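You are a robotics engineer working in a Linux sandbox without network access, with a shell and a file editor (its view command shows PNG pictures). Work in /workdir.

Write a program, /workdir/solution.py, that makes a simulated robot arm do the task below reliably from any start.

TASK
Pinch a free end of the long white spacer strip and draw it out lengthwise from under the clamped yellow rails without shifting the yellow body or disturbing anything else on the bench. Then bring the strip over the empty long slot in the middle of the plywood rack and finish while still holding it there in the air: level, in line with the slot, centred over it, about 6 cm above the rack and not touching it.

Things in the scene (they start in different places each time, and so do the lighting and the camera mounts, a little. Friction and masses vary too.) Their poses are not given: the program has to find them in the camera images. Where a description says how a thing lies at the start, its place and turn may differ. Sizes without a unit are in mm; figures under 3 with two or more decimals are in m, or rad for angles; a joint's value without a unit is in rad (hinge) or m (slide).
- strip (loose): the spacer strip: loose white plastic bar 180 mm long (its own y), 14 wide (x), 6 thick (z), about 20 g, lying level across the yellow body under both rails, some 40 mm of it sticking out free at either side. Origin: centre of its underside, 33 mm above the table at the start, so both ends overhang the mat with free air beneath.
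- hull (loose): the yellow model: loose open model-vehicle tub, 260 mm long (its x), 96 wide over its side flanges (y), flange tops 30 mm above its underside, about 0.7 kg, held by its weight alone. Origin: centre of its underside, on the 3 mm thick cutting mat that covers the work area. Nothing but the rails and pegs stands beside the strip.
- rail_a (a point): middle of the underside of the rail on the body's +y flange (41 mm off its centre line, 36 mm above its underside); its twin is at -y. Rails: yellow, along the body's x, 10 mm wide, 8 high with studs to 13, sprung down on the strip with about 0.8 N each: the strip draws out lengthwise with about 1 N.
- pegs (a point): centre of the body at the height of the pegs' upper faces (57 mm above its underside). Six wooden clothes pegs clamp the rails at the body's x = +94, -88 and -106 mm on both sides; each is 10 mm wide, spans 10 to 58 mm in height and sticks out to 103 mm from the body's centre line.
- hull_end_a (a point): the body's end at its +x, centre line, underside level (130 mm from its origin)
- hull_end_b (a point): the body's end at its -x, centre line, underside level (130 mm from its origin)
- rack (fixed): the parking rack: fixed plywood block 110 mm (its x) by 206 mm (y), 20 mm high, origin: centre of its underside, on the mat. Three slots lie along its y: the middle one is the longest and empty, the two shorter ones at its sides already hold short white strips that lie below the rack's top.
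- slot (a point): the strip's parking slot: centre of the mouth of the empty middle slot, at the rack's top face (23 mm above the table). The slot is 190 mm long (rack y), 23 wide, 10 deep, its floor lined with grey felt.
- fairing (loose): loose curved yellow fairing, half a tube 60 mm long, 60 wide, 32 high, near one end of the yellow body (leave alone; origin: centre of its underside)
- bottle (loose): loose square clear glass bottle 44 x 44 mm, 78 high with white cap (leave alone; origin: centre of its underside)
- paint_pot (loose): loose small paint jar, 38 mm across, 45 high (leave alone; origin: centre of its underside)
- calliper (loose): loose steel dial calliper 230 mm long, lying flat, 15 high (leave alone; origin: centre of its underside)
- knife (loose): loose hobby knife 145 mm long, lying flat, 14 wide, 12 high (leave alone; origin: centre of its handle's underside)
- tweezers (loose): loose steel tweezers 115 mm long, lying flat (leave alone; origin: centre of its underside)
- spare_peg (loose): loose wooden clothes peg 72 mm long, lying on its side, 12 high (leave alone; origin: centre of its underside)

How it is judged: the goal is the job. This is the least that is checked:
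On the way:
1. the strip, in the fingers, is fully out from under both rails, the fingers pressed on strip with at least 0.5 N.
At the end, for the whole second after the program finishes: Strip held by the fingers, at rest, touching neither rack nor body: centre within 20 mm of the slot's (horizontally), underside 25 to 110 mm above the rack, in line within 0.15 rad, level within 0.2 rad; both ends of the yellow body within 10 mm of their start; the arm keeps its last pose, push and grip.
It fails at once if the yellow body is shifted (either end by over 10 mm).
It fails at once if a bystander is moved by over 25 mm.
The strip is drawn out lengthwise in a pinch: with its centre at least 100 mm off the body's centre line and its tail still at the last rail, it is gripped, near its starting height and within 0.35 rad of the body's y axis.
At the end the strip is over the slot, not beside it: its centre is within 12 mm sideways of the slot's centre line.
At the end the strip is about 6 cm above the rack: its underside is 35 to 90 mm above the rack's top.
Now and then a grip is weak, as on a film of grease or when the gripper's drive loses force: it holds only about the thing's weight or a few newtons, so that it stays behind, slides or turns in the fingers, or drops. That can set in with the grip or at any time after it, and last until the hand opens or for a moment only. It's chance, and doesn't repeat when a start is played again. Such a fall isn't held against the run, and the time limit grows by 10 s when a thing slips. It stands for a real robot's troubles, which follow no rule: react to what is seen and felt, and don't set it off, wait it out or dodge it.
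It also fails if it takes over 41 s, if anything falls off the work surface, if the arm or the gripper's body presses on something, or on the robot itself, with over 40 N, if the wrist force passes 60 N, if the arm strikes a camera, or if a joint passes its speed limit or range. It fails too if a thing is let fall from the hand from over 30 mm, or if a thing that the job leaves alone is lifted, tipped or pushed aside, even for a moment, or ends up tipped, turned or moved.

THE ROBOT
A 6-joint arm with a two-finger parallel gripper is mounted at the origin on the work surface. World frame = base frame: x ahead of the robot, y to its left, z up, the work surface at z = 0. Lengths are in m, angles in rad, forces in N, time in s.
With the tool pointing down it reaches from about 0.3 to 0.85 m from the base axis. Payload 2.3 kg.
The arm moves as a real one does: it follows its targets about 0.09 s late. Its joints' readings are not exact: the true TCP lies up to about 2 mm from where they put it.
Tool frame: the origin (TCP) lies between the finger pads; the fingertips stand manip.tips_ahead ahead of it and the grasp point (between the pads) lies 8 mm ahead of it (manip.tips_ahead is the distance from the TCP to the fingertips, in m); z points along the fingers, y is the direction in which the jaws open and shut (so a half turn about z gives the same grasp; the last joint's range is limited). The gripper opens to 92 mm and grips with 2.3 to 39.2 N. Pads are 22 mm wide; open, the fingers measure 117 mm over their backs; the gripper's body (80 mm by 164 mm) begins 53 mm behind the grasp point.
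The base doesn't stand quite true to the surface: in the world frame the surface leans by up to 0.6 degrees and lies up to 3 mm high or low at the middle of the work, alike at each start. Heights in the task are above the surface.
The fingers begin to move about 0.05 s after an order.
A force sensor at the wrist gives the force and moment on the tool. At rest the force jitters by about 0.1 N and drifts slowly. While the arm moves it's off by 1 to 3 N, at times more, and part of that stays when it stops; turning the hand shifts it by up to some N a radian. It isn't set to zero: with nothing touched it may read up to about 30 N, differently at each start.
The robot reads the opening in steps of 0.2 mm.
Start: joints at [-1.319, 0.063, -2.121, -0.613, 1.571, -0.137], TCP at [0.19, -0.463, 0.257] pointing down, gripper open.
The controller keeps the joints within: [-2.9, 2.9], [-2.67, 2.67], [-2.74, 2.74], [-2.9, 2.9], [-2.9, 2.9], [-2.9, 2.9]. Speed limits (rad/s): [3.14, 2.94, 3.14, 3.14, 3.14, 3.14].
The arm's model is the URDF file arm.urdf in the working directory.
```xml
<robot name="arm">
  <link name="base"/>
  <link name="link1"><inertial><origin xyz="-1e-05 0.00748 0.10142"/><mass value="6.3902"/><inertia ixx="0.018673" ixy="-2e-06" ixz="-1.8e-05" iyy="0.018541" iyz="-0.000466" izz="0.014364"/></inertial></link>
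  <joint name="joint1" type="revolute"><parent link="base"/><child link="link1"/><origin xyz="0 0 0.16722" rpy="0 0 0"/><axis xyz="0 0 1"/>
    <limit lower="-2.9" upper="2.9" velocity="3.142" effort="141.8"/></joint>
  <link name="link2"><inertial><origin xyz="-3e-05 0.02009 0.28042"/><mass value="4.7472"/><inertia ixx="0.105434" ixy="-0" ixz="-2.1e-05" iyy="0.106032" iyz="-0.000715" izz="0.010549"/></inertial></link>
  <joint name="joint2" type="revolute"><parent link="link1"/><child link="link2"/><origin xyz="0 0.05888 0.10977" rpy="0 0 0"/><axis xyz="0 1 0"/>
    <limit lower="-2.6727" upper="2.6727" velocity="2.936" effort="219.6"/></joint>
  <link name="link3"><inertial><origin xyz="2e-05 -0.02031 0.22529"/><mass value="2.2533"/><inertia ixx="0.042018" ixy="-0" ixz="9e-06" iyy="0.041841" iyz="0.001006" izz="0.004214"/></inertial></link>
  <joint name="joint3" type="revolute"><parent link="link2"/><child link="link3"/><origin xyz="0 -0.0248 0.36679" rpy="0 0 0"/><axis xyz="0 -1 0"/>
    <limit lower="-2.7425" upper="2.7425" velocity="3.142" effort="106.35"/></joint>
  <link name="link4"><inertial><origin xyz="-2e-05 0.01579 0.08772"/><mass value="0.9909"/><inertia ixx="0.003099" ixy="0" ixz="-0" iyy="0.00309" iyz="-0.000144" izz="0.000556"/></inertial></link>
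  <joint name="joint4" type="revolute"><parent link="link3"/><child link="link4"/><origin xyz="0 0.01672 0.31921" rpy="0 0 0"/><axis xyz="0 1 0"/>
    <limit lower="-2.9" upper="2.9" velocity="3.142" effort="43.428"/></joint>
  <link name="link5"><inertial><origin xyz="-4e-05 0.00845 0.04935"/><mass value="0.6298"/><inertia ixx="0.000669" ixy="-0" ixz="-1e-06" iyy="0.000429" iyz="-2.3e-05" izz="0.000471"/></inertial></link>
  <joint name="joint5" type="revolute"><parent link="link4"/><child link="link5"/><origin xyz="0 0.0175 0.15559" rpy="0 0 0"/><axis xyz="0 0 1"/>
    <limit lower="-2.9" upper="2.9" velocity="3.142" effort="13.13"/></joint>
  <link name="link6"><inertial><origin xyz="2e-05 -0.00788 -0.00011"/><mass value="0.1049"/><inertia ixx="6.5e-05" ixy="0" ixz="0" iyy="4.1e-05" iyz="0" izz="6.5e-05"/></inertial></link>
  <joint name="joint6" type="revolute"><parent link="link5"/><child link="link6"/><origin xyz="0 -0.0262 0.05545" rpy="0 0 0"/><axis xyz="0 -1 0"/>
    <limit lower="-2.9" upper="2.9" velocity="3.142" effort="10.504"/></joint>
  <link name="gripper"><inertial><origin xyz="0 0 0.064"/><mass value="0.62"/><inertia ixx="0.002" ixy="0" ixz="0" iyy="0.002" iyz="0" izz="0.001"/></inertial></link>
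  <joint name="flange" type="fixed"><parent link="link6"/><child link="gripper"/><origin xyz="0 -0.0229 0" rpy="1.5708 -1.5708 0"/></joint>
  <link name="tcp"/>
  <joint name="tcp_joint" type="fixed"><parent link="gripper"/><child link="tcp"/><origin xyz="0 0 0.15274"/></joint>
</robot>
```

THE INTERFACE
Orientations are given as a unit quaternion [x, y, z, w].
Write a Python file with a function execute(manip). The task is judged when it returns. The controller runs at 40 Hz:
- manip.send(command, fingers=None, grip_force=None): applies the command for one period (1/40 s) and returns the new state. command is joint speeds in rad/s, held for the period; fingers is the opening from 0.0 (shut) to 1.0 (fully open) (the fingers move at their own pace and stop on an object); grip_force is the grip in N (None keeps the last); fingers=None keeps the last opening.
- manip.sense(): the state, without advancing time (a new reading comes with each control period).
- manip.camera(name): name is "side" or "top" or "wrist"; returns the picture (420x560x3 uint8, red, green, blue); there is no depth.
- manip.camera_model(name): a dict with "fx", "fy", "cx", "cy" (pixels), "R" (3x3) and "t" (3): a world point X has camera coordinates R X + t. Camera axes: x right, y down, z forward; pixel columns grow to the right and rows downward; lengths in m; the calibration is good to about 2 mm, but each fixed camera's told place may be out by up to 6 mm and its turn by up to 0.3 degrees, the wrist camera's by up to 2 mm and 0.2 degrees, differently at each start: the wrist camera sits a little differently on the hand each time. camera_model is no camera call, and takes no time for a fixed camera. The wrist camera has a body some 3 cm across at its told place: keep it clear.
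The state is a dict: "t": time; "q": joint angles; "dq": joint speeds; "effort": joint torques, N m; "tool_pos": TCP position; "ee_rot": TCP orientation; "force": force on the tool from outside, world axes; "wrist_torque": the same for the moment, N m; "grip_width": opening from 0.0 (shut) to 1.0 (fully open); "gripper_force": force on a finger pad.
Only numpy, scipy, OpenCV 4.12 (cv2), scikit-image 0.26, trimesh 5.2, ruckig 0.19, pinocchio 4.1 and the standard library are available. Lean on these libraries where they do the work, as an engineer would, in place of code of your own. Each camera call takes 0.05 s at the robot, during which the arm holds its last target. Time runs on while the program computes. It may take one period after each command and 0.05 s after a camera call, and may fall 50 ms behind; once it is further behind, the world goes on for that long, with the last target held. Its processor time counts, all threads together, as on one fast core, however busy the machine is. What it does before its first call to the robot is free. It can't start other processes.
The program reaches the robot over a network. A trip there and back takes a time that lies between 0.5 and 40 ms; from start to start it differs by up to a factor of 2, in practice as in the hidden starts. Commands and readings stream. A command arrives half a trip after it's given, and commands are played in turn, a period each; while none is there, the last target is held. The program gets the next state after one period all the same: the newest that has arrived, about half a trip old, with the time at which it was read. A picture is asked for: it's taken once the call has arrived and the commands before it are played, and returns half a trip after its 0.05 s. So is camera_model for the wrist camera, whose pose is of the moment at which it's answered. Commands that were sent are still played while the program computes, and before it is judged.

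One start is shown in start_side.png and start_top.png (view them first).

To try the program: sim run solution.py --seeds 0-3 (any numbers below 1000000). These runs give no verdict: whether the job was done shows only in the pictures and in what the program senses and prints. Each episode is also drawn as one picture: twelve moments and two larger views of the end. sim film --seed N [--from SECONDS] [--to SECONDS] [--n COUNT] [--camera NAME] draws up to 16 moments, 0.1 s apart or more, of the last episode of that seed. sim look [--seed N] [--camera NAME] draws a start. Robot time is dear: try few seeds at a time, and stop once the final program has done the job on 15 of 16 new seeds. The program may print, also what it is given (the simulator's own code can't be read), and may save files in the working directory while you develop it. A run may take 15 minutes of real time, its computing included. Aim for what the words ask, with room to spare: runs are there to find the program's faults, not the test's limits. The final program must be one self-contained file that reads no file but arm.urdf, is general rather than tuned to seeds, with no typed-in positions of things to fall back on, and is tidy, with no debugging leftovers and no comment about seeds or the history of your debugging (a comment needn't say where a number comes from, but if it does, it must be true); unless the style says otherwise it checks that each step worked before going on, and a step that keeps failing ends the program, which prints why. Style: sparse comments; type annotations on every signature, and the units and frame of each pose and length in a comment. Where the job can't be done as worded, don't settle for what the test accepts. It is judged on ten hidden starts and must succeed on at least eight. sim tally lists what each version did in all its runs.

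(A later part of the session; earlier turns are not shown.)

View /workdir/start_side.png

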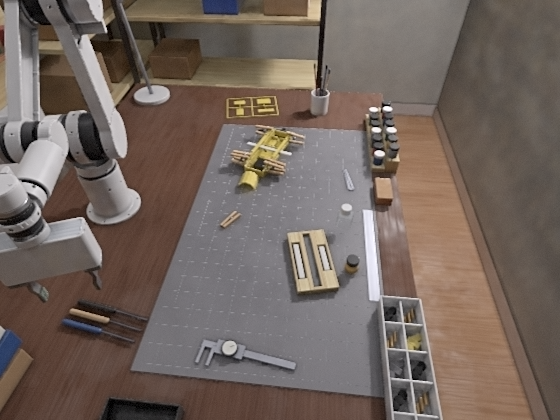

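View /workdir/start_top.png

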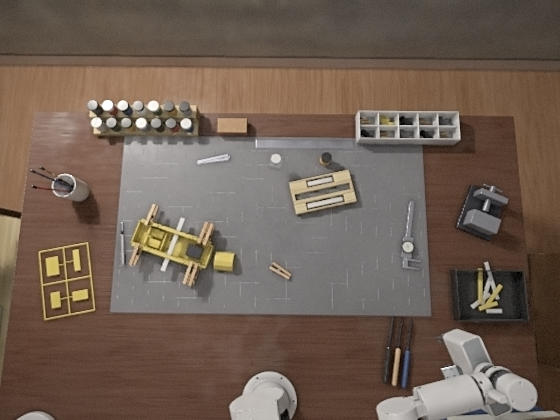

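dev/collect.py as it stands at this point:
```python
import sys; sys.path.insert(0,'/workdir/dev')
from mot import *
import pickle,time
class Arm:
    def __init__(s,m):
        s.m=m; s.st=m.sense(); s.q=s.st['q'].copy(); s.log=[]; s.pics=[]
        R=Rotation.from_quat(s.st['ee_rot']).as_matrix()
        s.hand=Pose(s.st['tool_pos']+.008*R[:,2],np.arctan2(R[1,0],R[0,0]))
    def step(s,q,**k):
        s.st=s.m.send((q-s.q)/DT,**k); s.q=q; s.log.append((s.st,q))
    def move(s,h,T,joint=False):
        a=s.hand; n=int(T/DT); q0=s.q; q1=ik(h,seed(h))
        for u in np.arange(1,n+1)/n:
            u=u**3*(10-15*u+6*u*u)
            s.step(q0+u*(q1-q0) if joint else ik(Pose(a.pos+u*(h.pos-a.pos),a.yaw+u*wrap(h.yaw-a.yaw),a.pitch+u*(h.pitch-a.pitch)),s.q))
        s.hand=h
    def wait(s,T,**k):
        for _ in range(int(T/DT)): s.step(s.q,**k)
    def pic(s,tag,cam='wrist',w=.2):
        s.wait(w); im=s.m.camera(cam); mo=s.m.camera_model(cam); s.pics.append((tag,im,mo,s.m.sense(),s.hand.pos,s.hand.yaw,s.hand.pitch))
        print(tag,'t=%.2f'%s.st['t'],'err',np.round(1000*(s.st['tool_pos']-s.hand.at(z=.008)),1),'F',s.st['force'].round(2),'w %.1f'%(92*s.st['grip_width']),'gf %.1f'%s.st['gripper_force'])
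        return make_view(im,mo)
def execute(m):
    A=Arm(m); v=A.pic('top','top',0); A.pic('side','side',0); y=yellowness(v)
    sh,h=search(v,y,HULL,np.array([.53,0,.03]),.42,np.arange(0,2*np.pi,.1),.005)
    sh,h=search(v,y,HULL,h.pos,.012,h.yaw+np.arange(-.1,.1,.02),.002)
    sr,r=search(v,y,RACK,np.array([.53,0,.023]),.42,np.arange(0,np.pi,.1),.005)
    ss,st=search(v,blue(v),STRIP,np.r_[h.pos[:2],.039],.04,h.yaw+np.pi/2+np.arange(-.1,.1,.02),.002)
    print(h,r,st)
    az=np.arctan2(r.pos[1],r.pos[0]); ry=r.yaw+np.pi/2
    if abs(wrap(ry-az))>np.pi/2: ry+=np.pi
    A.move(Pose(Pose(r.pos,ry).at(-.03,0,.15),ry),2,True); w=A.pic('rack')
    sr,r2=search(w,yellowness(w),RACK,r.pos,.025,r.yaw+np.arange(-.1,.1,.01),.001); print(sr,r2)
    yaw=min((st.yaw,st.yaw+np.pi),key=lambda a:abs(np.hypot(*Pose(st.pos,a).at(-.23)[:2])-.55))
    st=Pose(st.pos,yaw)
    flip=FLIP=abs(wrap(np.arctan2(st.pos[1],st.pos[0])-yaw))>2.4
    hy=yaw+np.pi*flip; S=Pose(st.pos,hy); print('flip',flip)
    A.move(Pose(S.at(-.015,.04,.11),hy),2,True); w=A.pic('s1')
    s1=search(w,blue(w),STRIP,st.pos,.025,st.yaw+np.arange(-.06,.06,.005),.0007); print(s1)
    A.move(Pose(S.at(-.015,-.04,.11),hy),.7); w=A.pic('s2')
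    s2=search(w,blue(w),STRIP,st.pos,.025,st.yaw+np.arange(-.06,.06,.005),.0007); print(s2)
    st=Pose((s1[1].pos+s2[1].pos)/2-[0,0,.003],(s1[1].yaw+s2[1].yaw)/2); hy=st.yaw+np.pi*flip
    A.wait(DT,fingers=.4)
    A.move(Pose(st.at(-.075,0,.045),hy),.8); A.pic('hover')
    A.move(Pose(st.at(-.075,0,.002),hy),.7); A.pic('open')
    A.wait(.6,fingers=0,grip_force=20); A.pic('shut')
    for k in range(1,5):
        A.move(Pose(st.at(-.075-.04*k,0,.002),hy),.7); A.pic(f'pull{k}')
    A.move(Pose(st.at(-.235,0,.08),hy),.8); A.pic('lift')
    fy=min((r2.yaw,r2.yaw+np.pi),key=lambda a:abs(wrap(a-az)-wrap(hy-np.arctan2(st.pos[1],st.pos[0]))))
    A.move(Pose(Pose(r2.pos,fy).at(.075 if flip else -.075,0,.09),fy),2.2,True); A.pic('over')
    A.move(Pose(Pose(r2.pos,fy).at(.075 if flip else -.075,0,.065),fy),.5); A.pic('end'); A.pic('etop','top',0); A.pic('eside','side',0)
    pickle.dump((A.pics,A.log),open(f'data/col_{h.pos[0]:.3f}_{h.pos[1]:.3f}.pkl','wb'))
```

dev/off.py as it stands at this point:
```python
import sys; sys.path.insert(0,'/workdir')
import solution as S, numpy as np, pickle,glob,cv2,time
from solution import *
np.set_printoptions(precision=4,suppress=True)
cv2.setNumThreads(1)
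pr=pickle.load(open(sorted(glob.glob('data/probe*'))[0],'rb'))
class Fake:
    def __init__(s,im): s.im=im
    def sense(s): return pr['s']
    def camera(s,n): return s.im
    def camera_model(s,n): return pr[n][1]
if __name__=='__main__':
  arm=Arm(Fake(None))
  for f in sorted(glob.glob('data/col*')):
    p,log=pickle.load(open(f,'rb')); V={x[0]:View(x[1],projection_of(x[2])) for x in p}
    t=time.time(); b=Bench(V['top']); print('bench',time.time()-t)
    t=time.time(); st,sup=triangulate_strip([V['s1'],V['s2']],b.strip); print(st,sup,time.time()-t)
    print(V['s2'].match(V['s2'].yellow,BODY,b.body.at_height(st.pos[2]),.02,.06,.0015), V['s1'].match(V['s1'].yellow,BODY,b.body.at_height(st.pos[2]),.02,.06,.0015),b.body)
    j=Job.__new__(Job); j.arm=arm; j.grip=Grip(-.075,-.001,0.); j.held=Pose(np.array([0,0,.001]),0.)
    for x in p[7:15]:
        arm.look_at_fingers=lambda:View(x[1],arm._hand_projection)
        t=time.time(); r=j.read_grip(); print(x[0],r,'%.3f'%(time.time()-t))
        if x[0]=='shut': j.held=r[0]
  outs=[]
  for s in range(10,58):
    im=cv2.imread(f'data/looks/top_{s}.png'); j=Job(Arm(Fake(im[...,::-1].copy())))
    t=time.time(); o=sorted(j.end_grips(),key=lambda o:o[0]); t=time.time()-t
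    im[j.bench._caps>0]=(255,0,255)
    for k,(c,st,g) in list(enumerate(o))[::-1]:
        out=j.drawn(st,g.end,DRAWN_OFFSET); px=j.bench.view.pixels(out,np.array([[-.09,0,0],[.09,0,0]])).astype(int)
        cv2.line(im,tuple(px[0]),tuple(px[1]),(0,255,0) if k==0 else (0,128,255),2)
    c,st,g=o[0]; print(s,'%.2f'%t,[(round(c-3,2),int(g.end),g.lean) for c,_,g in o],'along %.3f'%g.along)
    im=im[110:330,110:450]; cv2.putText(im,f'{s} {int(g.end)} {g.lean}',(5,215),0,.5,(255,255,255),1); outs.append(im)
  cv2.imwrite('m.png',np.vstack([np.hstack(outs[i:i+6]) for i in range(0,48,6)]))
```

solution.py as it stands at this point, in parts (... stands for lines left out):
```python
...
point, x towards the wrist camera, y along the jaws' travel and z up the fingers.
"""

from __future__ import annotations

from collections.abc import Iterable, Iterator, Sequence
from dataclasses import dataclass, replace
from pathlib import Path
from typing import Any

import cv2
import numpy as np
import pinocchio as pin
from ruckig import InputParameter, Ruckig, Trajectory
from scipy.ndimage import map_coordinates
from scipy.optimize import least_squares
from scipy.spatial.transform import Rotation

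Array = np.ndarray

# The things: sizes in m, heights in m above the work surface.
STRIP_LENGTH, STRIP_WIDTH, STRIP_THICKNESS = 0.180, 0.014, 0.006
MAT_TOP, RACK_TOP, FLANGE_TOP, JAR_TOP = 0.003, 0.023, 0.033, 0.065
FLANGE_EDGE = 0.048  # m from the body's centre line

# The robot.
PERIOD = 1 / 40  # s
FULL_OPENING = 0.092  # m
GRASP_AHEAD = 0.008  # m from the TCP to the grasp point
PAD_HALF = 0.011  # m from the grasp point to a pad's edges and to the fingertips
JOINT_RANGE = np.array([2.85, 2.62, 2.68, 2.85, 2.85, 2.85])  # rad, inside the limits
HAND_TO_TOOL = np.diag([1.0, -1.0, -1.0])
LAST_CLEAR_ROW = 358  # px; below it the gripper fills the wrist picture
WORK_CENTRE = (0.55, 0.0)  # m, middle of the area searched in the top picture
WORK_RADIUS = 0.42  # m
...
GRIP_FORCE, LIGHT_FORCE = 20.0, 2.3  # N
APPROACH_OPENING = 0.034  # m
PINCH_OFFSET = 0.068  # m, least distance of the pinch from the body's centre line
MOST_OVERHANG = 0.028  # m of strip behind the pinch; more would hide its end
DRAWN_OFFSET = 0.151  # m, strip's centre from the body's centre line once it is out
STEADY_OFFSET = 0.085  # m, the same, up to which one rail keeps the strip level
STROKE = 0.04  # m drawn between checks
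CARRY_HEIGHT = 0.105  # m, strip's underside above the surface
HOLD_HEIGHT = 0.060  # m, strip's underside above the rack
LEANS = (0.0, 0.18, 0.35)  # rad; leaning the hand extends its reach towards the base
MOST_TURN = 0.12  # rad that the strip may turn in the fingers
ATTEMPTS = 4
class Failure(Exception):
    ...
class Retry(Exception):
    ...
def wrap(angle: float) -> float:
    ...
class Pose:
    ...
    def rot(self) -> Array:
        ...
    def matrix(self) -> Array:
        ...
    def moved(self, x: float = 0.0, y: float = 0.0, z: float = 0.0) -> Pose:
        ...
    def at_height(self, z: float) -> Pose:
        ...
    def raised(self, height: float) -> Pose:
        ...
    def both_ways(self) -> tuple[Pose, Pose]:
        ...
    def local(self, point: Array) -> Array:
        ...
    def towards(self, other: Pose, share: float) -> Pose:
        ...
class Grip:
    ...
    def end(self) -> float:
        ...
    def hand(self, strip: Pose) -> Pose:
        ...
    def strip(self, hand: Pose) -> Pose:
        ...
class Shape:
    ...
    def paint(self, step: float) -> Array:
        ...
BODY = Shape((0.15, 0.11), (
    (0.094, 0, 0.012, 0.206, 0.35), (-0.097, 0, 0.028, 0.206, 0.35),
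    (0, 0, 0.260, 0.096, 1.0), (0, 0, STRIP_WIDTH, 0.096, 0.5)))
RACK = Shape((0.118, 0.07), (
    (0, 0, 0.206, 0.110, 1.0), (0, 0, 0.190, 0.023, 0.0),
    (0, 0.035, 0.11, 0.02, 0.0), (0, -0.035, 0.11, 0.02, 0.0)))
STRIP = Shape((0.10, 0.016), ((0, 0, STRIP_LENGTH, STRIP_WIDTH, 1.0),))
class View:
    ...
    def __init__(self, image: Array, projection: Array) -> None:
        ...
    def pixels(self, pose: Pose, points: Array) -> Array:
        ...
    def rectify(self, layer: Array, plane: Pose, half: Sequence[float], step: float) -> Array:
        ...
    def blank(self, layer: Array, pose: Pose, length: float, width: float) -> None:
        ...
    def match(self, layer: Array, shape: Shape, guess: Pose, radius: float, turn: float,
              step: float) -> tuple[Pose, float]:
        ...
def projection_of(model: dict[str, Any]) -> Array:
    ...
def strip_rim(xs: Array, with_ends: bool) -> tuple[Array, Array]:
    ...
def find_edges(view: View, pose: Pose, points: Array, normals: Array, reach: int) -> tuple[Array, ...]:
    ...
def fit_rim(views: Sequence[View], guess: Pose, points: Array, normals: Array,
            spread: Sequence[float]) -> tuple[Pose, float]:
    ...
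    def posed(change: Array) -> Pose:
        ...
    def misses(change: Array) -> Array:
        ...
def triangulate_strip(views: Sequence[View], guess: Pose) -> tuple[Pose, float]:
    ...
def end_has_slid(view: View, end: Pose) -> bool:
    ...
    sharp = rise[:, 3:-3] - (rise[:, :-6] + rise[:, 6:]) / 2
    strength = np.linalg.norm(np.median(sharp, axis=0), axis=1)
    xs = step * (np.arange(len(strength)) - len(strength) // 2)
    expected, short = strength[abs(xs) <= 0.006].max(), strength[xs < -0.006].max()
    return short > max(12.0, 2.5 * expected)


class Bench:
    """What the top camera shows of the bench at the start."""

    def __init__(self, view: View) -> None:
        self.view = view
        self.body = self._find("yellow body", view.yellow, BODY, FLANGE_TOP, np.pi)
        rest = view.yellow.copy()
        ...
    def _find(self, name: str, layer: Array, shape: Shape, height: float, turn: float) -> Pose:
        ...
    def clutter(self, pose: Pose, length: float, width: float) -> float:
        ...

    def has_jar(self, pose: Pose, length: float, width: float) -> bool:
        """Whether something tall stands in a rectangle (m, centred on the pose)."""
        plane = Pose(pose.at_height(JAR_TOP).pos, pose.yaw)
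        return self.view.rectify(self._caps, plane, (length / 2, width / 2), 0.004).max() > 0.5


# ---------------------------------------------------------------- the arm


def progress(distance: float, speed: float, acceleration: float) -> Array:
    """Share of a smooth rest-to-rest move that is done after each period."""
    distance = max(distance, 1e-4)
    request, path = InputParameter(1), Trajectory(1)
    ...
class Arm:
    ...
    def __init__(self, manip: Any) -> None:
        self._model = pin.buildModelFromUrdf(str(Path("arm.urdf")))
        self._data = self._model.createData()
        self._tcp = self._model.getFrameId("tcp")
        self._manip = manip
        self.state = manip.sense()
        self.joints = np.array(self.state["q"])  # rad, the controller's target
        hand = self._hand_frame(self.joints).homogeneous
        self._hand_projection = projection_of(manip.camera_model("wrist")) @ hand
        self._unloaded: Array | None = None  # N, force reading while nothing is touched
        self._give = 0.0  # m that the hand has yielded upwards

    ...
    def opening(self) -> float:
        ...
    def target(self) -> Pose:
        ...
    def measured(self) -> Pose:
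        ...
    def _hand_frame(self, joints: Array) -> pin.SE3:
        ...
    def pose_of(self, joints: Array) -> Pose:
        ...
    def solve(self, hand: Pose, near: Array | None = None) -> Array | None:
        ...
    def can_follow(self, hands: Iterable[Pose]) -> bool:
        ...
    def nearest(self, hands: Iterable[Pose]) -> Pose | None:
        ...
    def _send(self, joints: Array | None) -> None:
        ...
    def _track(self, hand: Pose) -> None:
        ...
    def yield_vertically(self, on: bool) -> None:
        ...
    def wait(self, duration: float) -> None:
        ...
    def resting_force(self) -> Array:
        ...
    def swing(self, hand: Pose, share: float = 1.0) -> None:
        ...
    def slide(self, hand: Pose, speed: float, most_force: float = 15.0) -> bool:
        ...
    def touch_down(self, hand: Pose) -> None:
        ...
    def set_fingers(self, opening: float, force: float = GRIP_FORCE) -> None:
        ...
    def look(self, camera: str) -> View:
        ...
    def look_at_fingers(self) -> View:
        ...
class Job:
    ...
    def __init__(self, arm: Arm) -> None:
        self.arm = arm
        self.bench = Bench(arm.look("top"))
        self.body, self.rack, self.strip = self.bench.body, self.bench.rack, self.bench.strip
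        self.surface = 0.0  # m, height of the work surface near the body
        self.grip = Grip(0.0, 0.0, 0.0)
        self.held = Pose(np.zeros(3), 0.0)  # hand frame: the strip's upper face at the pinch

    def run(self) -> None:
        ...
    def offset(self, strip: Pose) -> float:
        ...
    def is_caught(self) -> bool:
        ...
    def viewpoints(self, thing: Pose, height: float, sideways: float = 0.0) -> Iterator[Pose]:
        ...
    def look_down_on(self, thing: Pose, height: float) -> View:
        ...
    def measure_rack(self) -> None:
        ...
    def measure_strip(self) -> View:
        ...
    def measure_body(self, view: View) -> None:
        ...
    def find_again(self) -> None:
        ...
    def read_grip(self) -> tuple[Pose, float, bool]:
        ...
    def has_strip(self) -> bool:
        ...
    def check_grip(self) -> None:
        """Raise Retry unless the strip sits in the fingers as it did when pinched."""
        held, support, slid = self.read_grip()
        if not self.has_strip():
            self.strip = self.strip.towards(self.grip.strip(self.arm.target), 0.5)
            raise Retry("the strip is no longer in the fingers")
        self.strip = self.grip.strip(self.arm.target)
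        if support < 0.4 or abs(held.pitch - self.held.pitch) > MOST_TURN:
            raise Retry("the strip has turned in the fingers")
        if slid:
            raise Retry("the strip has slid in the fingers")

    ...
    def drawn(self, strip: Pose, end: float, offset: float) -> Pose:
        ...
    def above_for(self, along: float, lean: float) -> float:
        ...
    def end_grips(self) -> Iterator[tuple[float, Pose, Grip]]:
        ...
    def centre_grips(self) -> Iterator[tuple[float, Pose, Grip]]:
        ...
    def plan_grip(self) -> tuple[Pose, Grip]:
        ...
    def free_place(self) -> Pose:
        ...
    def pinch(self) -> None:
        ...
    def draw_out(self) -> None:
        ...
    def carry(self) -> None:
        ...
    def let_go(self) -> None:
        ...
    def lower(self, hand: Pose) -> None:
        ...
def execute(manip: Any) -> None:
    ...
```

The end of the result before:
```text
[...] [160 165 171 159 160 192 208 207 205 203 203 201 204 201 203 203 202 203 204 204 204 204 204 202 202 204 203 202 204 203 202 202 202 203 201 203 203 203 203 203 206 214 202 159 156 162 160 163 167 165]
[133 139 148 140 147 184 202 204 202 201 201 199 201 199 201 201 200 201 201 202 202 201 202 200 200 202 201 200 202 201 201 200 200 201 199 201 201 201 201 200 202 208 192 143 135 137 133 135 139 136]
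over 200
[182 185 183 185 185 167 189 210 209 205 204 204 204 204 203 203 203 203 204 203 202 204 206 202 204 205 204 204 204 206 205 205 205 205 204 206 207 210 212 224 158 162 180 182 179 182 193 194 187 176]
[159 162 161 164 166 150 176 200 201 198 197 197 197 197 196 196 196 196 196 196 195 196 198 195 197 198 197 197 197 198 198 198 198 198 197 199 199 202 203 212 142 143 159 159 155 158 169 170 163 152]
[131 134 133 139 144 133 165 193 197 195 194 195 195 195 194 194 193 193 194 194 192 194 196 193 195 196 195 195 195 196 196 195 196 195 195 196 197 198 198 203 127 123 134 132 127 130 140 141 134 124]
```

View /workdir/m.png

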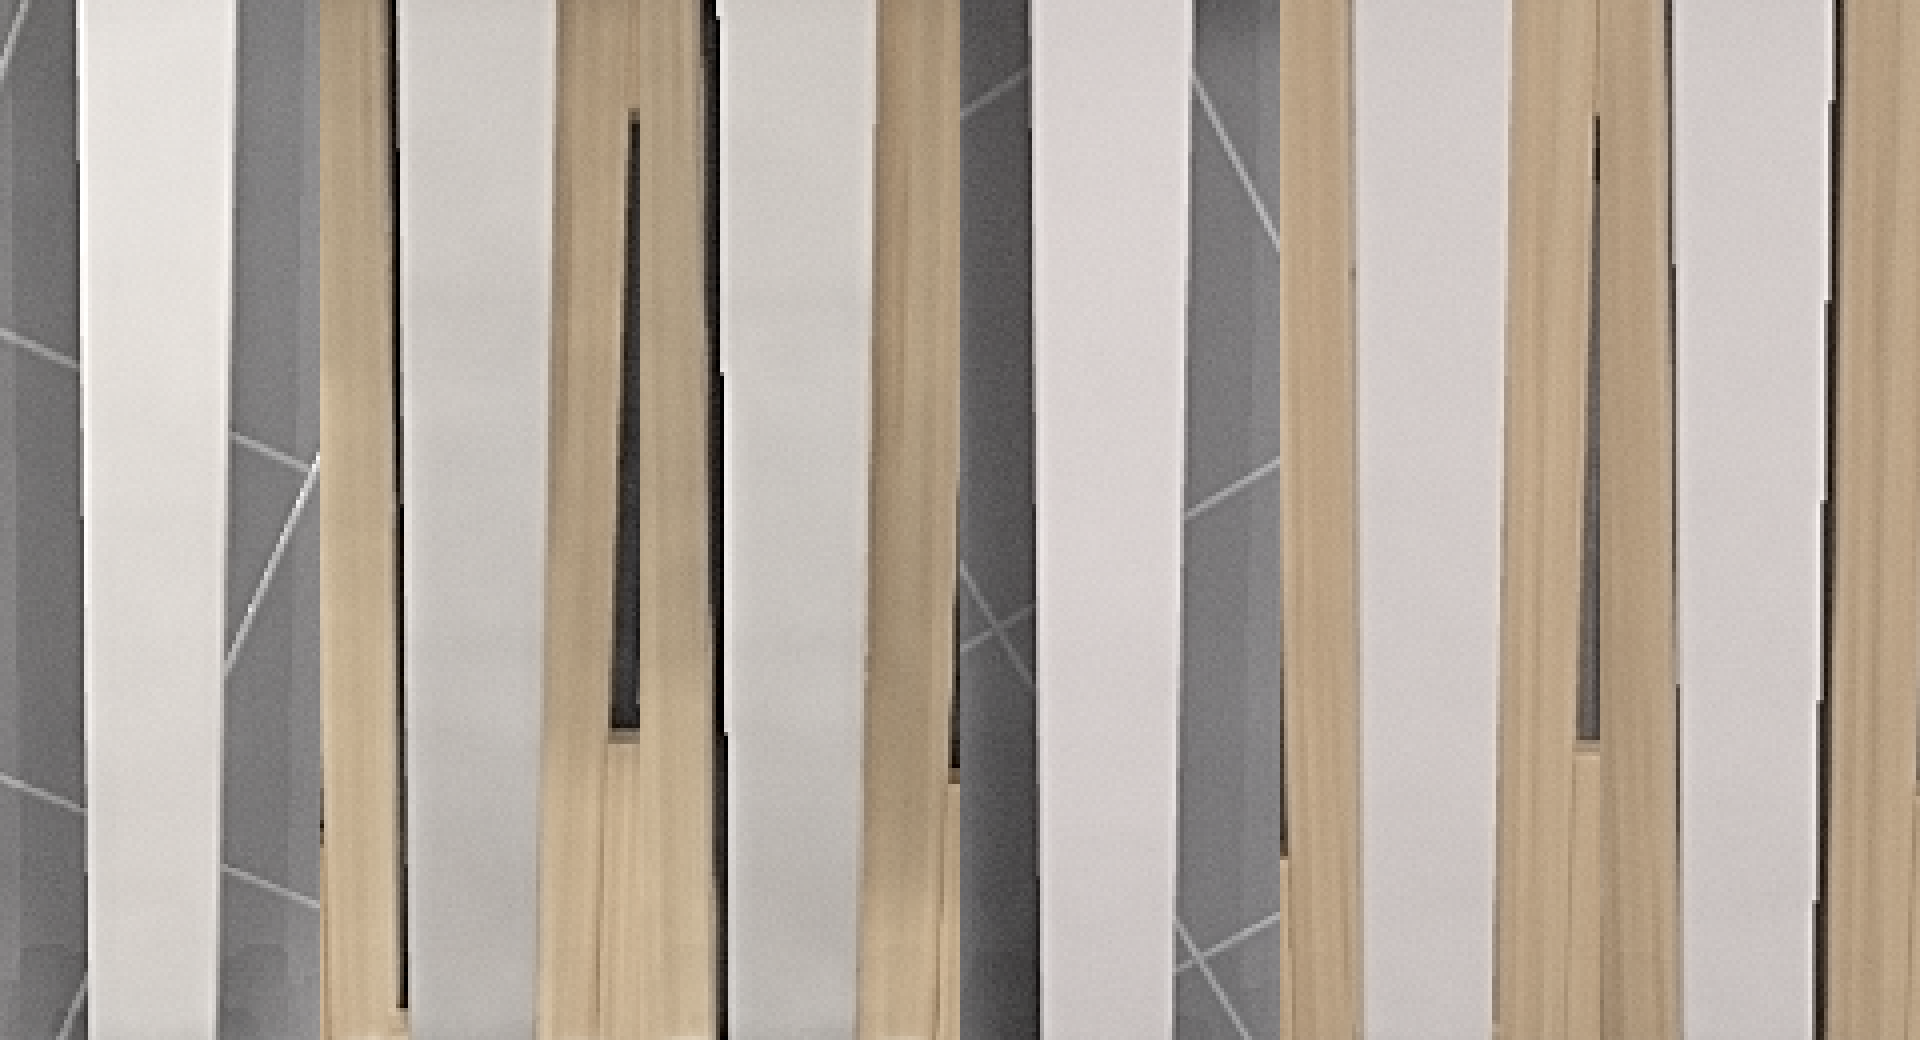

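```bash
cd /workdir; python3 - <<'E'
s=open('solution.py').read()
a=s.index('class Bench:'); b=s.index('# ---------------------------------------------------------------- the arm')
new='''def contrast(view: View) -> tuple[Array, Array]:
    """How each pixel of a fixed view departs from the mat: in colour, and in log brightness."""
    colour = cv2.medianBlur(view.image, 3) + 10
    chroma = colour / colour.sum(2, keepdims=True)
    mat = view.rectify(chroma, Pose(np.array([*WORK_CENTRE, MAT_TOP]), 0.0), (0.2, 0.35), 0.01)
    grey = colour.mean(2).clip(0, 255).astype(np.uint8)
    shade = np.log(grey / cv2.medianBlur(grey, 31)).astype(np.float32)
    return abs(chroma - np.median(mat, axis=(0, 1))).max(2), shade


class Bench:
    """What the fixed cameras show of the bench at the start."""

    def __init__(self, top: View, side: View) -> None:
        self.top = top
        self.body = self._find("yellow body", top.yellow, BODY, FLANGE_TOP, np.pi)
        rest = top.yellow.copy()
        top.blank(rest, self.body, 0.28, 0.12)
        self.rack = self._find("rack", rest, RACK, RACK_TOP, np.pi / 2)
        across = Pose(self.body.raised(STRIP_THICKNESS).pos, self.body.yaw + np.pi / 2)
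        self.strip, score = top.match(top.white, STRIP, across, 0.04, 0.15, 0.0015)
        if score < 0.4:
            raise Failure("no strip is seen across the yellow body")

        tint, shade = contrast(top)
        self._clutter = ((tint > 0.025) | (abs(shade) > 0.12)).astype(np.float32)
        top.blank(shade, self.body, 0.26, 0.096)
        top.blank(shade, self.rack, 0.206, 0.11)
        self.jars = self._find_jars(shade * (tint < 0.04), side)

    def _find(self, name: str, layer: Array, shape: Shape, height: float, turn: float) -> Pose:
        centre = Pose(np.array([*WORK_CENTRE, height]), 0.0)
        rough, _ = self.top.match(layer, shape, centre, WORK_RADIUS, turn, 0.005)
        pose, score = self.top.match(layer, shape, rough, 0.015, 0.12, 0.002)
        if score < 0.5:
            raise Failure(f"the {name} is not seen by the top camera")
        return pose

    def _find_jars(self, shade: Array, side: View) -> Array:
        """Points (m) on the tall things: black or white caps that both cameras see at cap height."""
        step, half = 0.003, (WORK_RADIUS, 1.5 * WORK_RADIUS)  # m
        side_shade = contrast(side)[1]
        points = []
        for height, threshold in ((POT_TOP, -0.3), (BOTTLE_TOP, 0.15)):
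            plane = Pose(np.array([*WORK_CENTRE, height]), 0.0)
            above, aside = (
                cv2.morphologyEx(np.uint8(view.rectify(layer, plane, half, step) / threshold > 1),
                                 cv2.MORPH_OPEN, disk(3))
                for view, layer in ((self.top, shade), (side, side_shade)))
            cells = np.argwhere(above & cv2.dilate(aside, disk(3))) - np.array(above.shape) // 2
            points += [plane.pos + step * np.array([col, row, 0]) for row, col in cells]
        return np.reshape(points, (-1, 3))

    def clutter(self, pose: Pose, length: float, width: float) -> float:
        """Share of a rectangle (m, centred on the pose) that is not bare mat."""
        plane = Pose(pose.at_height(MAT_TOP).pos, pose.yaw)
        return float(self.top.rectify(self._clutter, plane, (length / 2, width / 2), 0.004).mean())

    def has_jar(self, pose: Pose, length: float, width: float) -> bool:
        """Whether something tall stands in a rectangle (m, centred on the pose)."""
        return bool((abs(pose.local(self.jars)[:, :2]) < [length / 2, width / 2]).all(1).any())


'''
s=s[:a]+new+s[b:]
s=s.replace("MAT_TOP, RACK_TOP, FLANGE_TOP, JAR_TOP = 0.003, 0.023, 0.033, 0.065","MAT_TOP, RACK_TOP, FLANGE_TOP, POT_TOP, BOTTLE_TOP = 0.003, 0.023, 0.033, 0.048, 0.081")
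s=s.replace("from scipy.spatial.transform import Rotation\n","from scipy.spatial.transform import Rotation\nfrom skimage.morphology import disk\n")
s=s.replace('Bench(arm.look("top"))','Bench(arm.look("top"), arm.look("side"))')
s=s.replace('''        if support < 0.4 or abs(held.pitch - self.held.pitch) > MOST_TURN:
''','''        # A true turn about the pads changes both the slope and the height of the part in view.
        lever = -0.035 if self.grip.along > 0 else 0.09  # m
        sag = (held.moved(lever).pos[2] - self.held.moved(lever).pos[2]) / lever
        if support < 0.4 or min(abs(held.pitch - self.held.pitch), abs(sag)) > MOST_TURN:
''')
s=s.replace('str(Path("arm.urdf"))','"arm.urdf"').replace("from pathlib import Path\n","")
open('solution.py','w').write(s)
E
for s in 12 14 16 18 20 22 24 25 27 37 39 40 50 53; do p=$(sim look --seed $s --camera side | awk '{print $2}'); mv $p data/looks/side_$s.png; done; ls data/looks | grep side
```

```text
side_12.png
side_14.png
side_16.png
side_18.png
side_20.png
side_22.png
side_24.png
side_25.png
side_27.png
side_37.png
side_39.png
side_40.png
side_50.png
side_53.png
```

```bash
cd /workdir; cat > dev/off2.py <<'E'
import sys,os; sys.path.insert(0,'/workdir/dev')
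from off import *
sift=cv2.SIFT_create(contrastThreshold=.02)
def calib(name,im):
    ref,m=pr[name]; K=np.array([[m['fx'],0,m['cx']],[0,m['fy'],m['cy']],[0,0,1]]); H=projection_of(m)[:,[0,1,3]]
    k0,d0=sift.detectAndCompute(ref,None); k1,d1=sift.detectAndCompute(im,None)
    ms=[a for a,b in cv2.BFMatcher().knnMatch(d0,d1,2) if a.distance<.8*b.distance]
    p0=np.array([k0[a.queryIdx].pt for a in ms]); p1=np.array([k1[a.trainIdx].pt for a in ms])
    W=cv2.perspectiveTransform(p0[None],np.linalg.inv(H))[0]; ok=(np.linalg.norm(p0-p1,axis=1)<45)&(W[:,0]>0)&(W[:,0]<1)&(abs(W[:,1])<.85)
    W=np.c_[W[ok],np.zeros(ok.sum())]; p1=p1[ok]; C=-m['R'].T@m['t']
    def cam(x): R=Rotation.from_rotvec(x[:3]).as_matrix()@m['R']; return dict(m,R=R,t=-R@(C+x[3:]))
    def res(x):
        u=np.c_[W,np.ones(len(W))]@projection_of(cam(x)).T; return np.r_[(u[:,:2]/u[:,2:]-p1).ravel(),x[3:]/.02]
    x=least_squares(res,np.zeros(6),loss='soft_l1').x; return cam(least_squares(res,x,loss='cauchy').x)
class F2:
    def __init__(s,seed):
        s.im={}; s.m={'wrist':pr['wrist'][1]}
        for n in ('top','side'):
            f=f'data/looks/{n}_{seed}.png'
            s.im[n]=cv2.imread(f)[...,::-1].copy() if os.path.exists(f) else np.full((420,560,3),128,np.uint8)
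            s.m[n]=calib(n,s.im[n]) if os.path.exists(f) else pr[n][1]
    def sense(s): return pr['s']
    def camera(s,n): return s.im[n]
    def camera_model(s,n): return s.m[n]
if __name__=='__main__':
  outs=[]
  for s in range(10,58):
    f=F2(s); j=Job(Arm(f)); im=f.im['top'][...,::-1].copy()
    o=sorted(j.end_grips(),key=lambda o:o[0])
    if len(j.bench.jars):
      for u in j.bench.top.pixels(Pose(np.zeros(3),0.),j.bench.jars).astype(int):
        if 0<=u[0]<560 and 0<=u[1]<420: im[u[1],u[0]]=(255,0,255)
    for k,(c,st,g) in list(enumerate(o))[::-1]:
        out=j.drawn(st,g.end,DRAWN_OFFSET); px=j.bench.top.pixels(out,np.array([[-.09,0,0],[.09,0,0]])).astype(int)
        cv2.line(im,tuple(px[0]),tuple(px[1]),(0,255,0) if k==0 else (0,128,255),2)
    c,st,g=o[0]; print(s,'R %.2f'%np.hypot(*st.pos[:2]),'rend %.2f'%np.hypot(*g.hand(j.drawn(st,g.end,DRAWN_OFFSET)).pos[:2]),[(round(float(c-3),2),int(g.end),g.lean) for c,_,g in o][:4],'along %.3f'%g.along)
    im=im[110:330,110:450]; cv2.putText(im,f'{s} {int(g.end)} {g.lean} {"S" if os.path.exists(f"data/looks/side_{s}.png") else ""}',(5,215),0,.5,(255,255,255),1); outs.append(im)
  cv2.imwrite('m.png',np.vstack([np.hstack(outs[i:i+6]) for i in range(0,48,6)]))
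E
rm m.png; python3 dev/off2.py
```

View /workdir/m.png

```text
10 R 0.57 rend 0.42 [(0.67, -1, -0.0), (0.69, -1, -0.0), (0.85, -1, -0.18), (0.87, -1, -0.18)] along -0.070
11 R 0.61 rend 0.41 [(1.05, -1, -0.0), (1.23, -1, -0.18), (1.4, -1, -0.35), (1.95, 1, 0.0)] along -0.070
12 R 0.53 rend 0.48 [(0.51, -1, -0.0), (0.69, -1, -0.18), (0.86, -1, -0.35), (1.31, 1, 0.0)] along -0.062
13 R 0.52 rend 0.67 [(0.36, -1, -0.0), (0.54, -1, -0.18), (0.71, -1, -0.35), (1.16, 1, 0.0)] along -0.063
14 R 0.63 rend 0.44 [(1.1, -1, -0.0), (1.28, -1, -0.18), (1.45, -1, -0.35), (1.9, 1, 0.0)] along -0.074
15 R 0.61 rend 0.44 [(0.9, -1, -0.0), (1.05, -1, -0.0), (1.08, -1, -0.18), (1.23, -1, -0.18)] along -0.068
16 R 0.54 rend 0.72 [(1.29, -1, -0.0), (1.47, -1, -0.18), (1.64, -1, -0.35), (2.09, 1, 0.0)] along -0.062
17 R 0.63 rend 0.50 [(0.72, -1, -0.0), (0.9, -1, -0.18), (0.98, -1, -0.0), (1.07, -1, -0.35)] along -0.068
18 R 0.58 rend 0.66 [(0.56, -1, -0.0), (0.74, -1, -0.18), (0.91, -1, -0.35), (1.28, -1, -0.0)] along -0.063
19 R 0.47 rend 0.68 [(1.2, -1, -0.0), (1.38, -1, -0.18), (1.55, -1, -0.35), (2.0, 1, 0.0)] along -0.074
20 R 0.49 rend 0.68 [(2.14, -1, -0.0), (2.32, -1, -0.18), (2.49, -1, -0.35), (2.94, 1, 0.0)] along -0.068
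21 R 0.58 rend 0.77 [(0.99, -1, -0.0), (1.17, -1, -0.18), (1.26, -1, -0.18), (1.34, -1, -0.35)] along -0.062
22 R 0.56 rend 0.35 [(0.98, -1, -0.35), (3.03, 1, 0.0), (3.21, 1, 0.18), (3.38, 1, 0.35)] along -0.068
23 R 0.55 rend 0.75 [(0.86, -1, -0.0), (1.04, -1, -0.18), (1.21, -1, -0.35), (1.41, -1, -0.18)] along -0.067
24 R 0.50 rend 0.72 [(3.22, 1, 0.0), (3.4, 1, 0.18), (3.57, 1, 0.35)] along 0.069
25 R 0.58 rend 0.37 [(1.32, -1, -0.18), (1.49, -1, -0.35), (2.27, 1, 0.0), (2.45, 1, 0.18)] along -0.075
26 R 0.59 rend 0.38 [(1.04, -1, -0.18), (1.21, -1, -0.35), (1.95, 1, 0.0), (2.13, 1, 0.18)] along -0.072
27 R 0.63 rend 0.43 [(0.64, -1, -0.0), (0.82, -1, -0.18), (0.99, -1, -0.35), (2.43, 1, 0.0)] along -0.066
28 R 0.60 rend 0.46 [(0.6, -1, -0.0), (0.78, -1, -0.18), (0.95, -1, -0.35), (1.4, 1, 0.0)] along -0.071
29 R 0.58 rend 0.60 [(0.78, -1, -0.0), (0.85, -1, -0.0), (0.96, -1, -0.18), (1.03, -1, -0.18)] along -0.068
30 R 0.52 rend 0.68 [(0.78, -1, -0.0), (0.96, -1, -0.18), (1.06, -1, -0.0), (1.13, -1, -0.35)] along -0.068
31 R 0.56 rend 0.75 [(1.13, -1, -0.0), (1.31, -1, -0.18), (1.48, -1, -0.35), (1.93, 1, 0.0)] along -0.065
32 R 0.57 rend 0.57 [(0.44, -1, -0.0), (0.62, -1, -0.18), (0.79, -1, -0.35), (1.24, 1, 0.0)] along -0.065
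33 R 0.51 rend 0.74 [(2.18, 1, 0.0), (2.36, 1, 0.18), (2.53, 1, 0.35)] along 0.074
34 R 0.59 rend 0.64 [(0.79, -1, -0.0), (0.97, -1, -0.18), (1.14, -1, -0.35), (1.2, -1, -0.0)] along -0.062
35 R 0.50 rend 0.70 [(1.96, 1, 0.0), (2.14, 1, 0.18), (2.31, 1, 0.35)] along 0.065
36 R 0.54 rend 0.76 [(1.73, 1, 0.0), (1.77, -1, -0.35), (1.91, 1, 0.18), (2.08, 1, 0.35)] along 0.066
37 R 0.56 rend 0.44 [(0.46, -1, -0.0), (0.64, -1, -0.18), (0.81, -1, -0.35), (1.26, 1, 0.0)] along -0.067
38 R 0.47 rend 0.68 [(1.56, 1, 0.0), (1.74, 1, 0.18), (1.91, 1, 0.35)] along 0.062
39 R 0.51 rend 0.72 [(1.71, 1, 0.0), (1.89, 1, 0.18), (2.06, 1, 0.35)] along 0.065
40 R 0.57 rend 0.51 [(0.43, -1, -0.0), (0.61, -1, -0.18), (0.78, -1, -0.35), (1.23, 1, 0.0)] along -0.062
41 R 0.57 rend 0.35 [(1.22, -1, -0.35), (1.91, 1, 0.0), (2.02, 1, 0.35), (2.09, 1, 0.18)] along -0.072
42 R 0.53 rend 0.68 [(0.91, -1, -0.0), (1.09, -1, -0.18), (1.26, -1, -0.35), (1.71, 1, 0.0)] along -0.068
43 R 0.49 rend 0.69 [(0.64, -1, -0.0), (0.82, -1, -0.18), (0.99, -1, -0.35), (1.44, 1, 0.0)] along -0.062
44 R 0.58 rend 0.76 [(0.85, -1, -0.0), (1.03, -1, -0.18), (1.2, -1, -0.35), (1.21, -1, -0.18)] along -0.062
45 R 0.59 rend 0.38 [(0.77, -1, -0.18), (0.94, -1, -0.35), (1.09, -1, -0.0), (1.27, -1, -0.18)] along -0.073
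46 R 0.58 rend 0.76 [(0.89, -1, -0.0), (1.07, -1, -0.18), (1.24, -1, -0.35), (1.29, -1, -0.0)] along -0.062
47 R 0.52 rend 0.73 [(0.89, -1, -0.0), (1.07, -1, -0.18), (1.24, -1, -0.35), (1.36, -1, -0.35)] along -0.069
48 R 0.51 rend 0.70 [(0.68, -1, -0.0), (0.86, -1, -0.18), (1.03, -1, -0.35), (1.48, 1, 0.0)] along -0.074
49 R 0.62 rend 0.53 [(0.93, -1, -0.0), (1.11, -1, -0.18), (1.15, -1, -0.0), (1.28, -1, -0.35)] along -0.072
50 R 0.55 rend 0.45 [(0.63, -1, -0.0), (0.81, -1, -0.18), (0.98, -1, -0.35), (1.06, -1, -0.0)] along -0.074
51 R 0.57 rend 0.46 [(0.84, -1, -0.0), (0.92, -1, -0.0), (1.02, -1, -0.18), (1.1, -1, -0.18)] along -0.062
52 R 0.56 rend 0.35 [(1.09, -1, -0.35), (2.24, 1, 0.0), (2.42, 1, 0.18), (2.59, 1, 0.35)] along -0.077
53 R 0.57 rend 0.34 [(1.29, -1, -0.35)] along -0.075
54 R 0.58 rend 0.74 [(0.65, -1, -0.0), (0.83, -1, -0.18), (0.9, -1, -0.0), (1.0, -1, -0.35)] along -0.069
55 R 0.55 rend 0.41 [(0.67, -1, -0.0), (0.85, -1, -0.18), (1.02, -1, -0.35), (1.47, 1, 0.0)] along -0.070
56 R 0.62 rend 0.44 [(1.03, -1, -0.0), (1.08, -1, -0.0), (1.21, -1, -0.18), (1.26, -1, -0.18)] along -0.068
57 R 0.59 rend 0.58 [(0.97, -1, -0.0), (1.08, -1, -0.0), (1.15, -1, -0.18), (1.26, -1, -0.18)] along -0.069
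```

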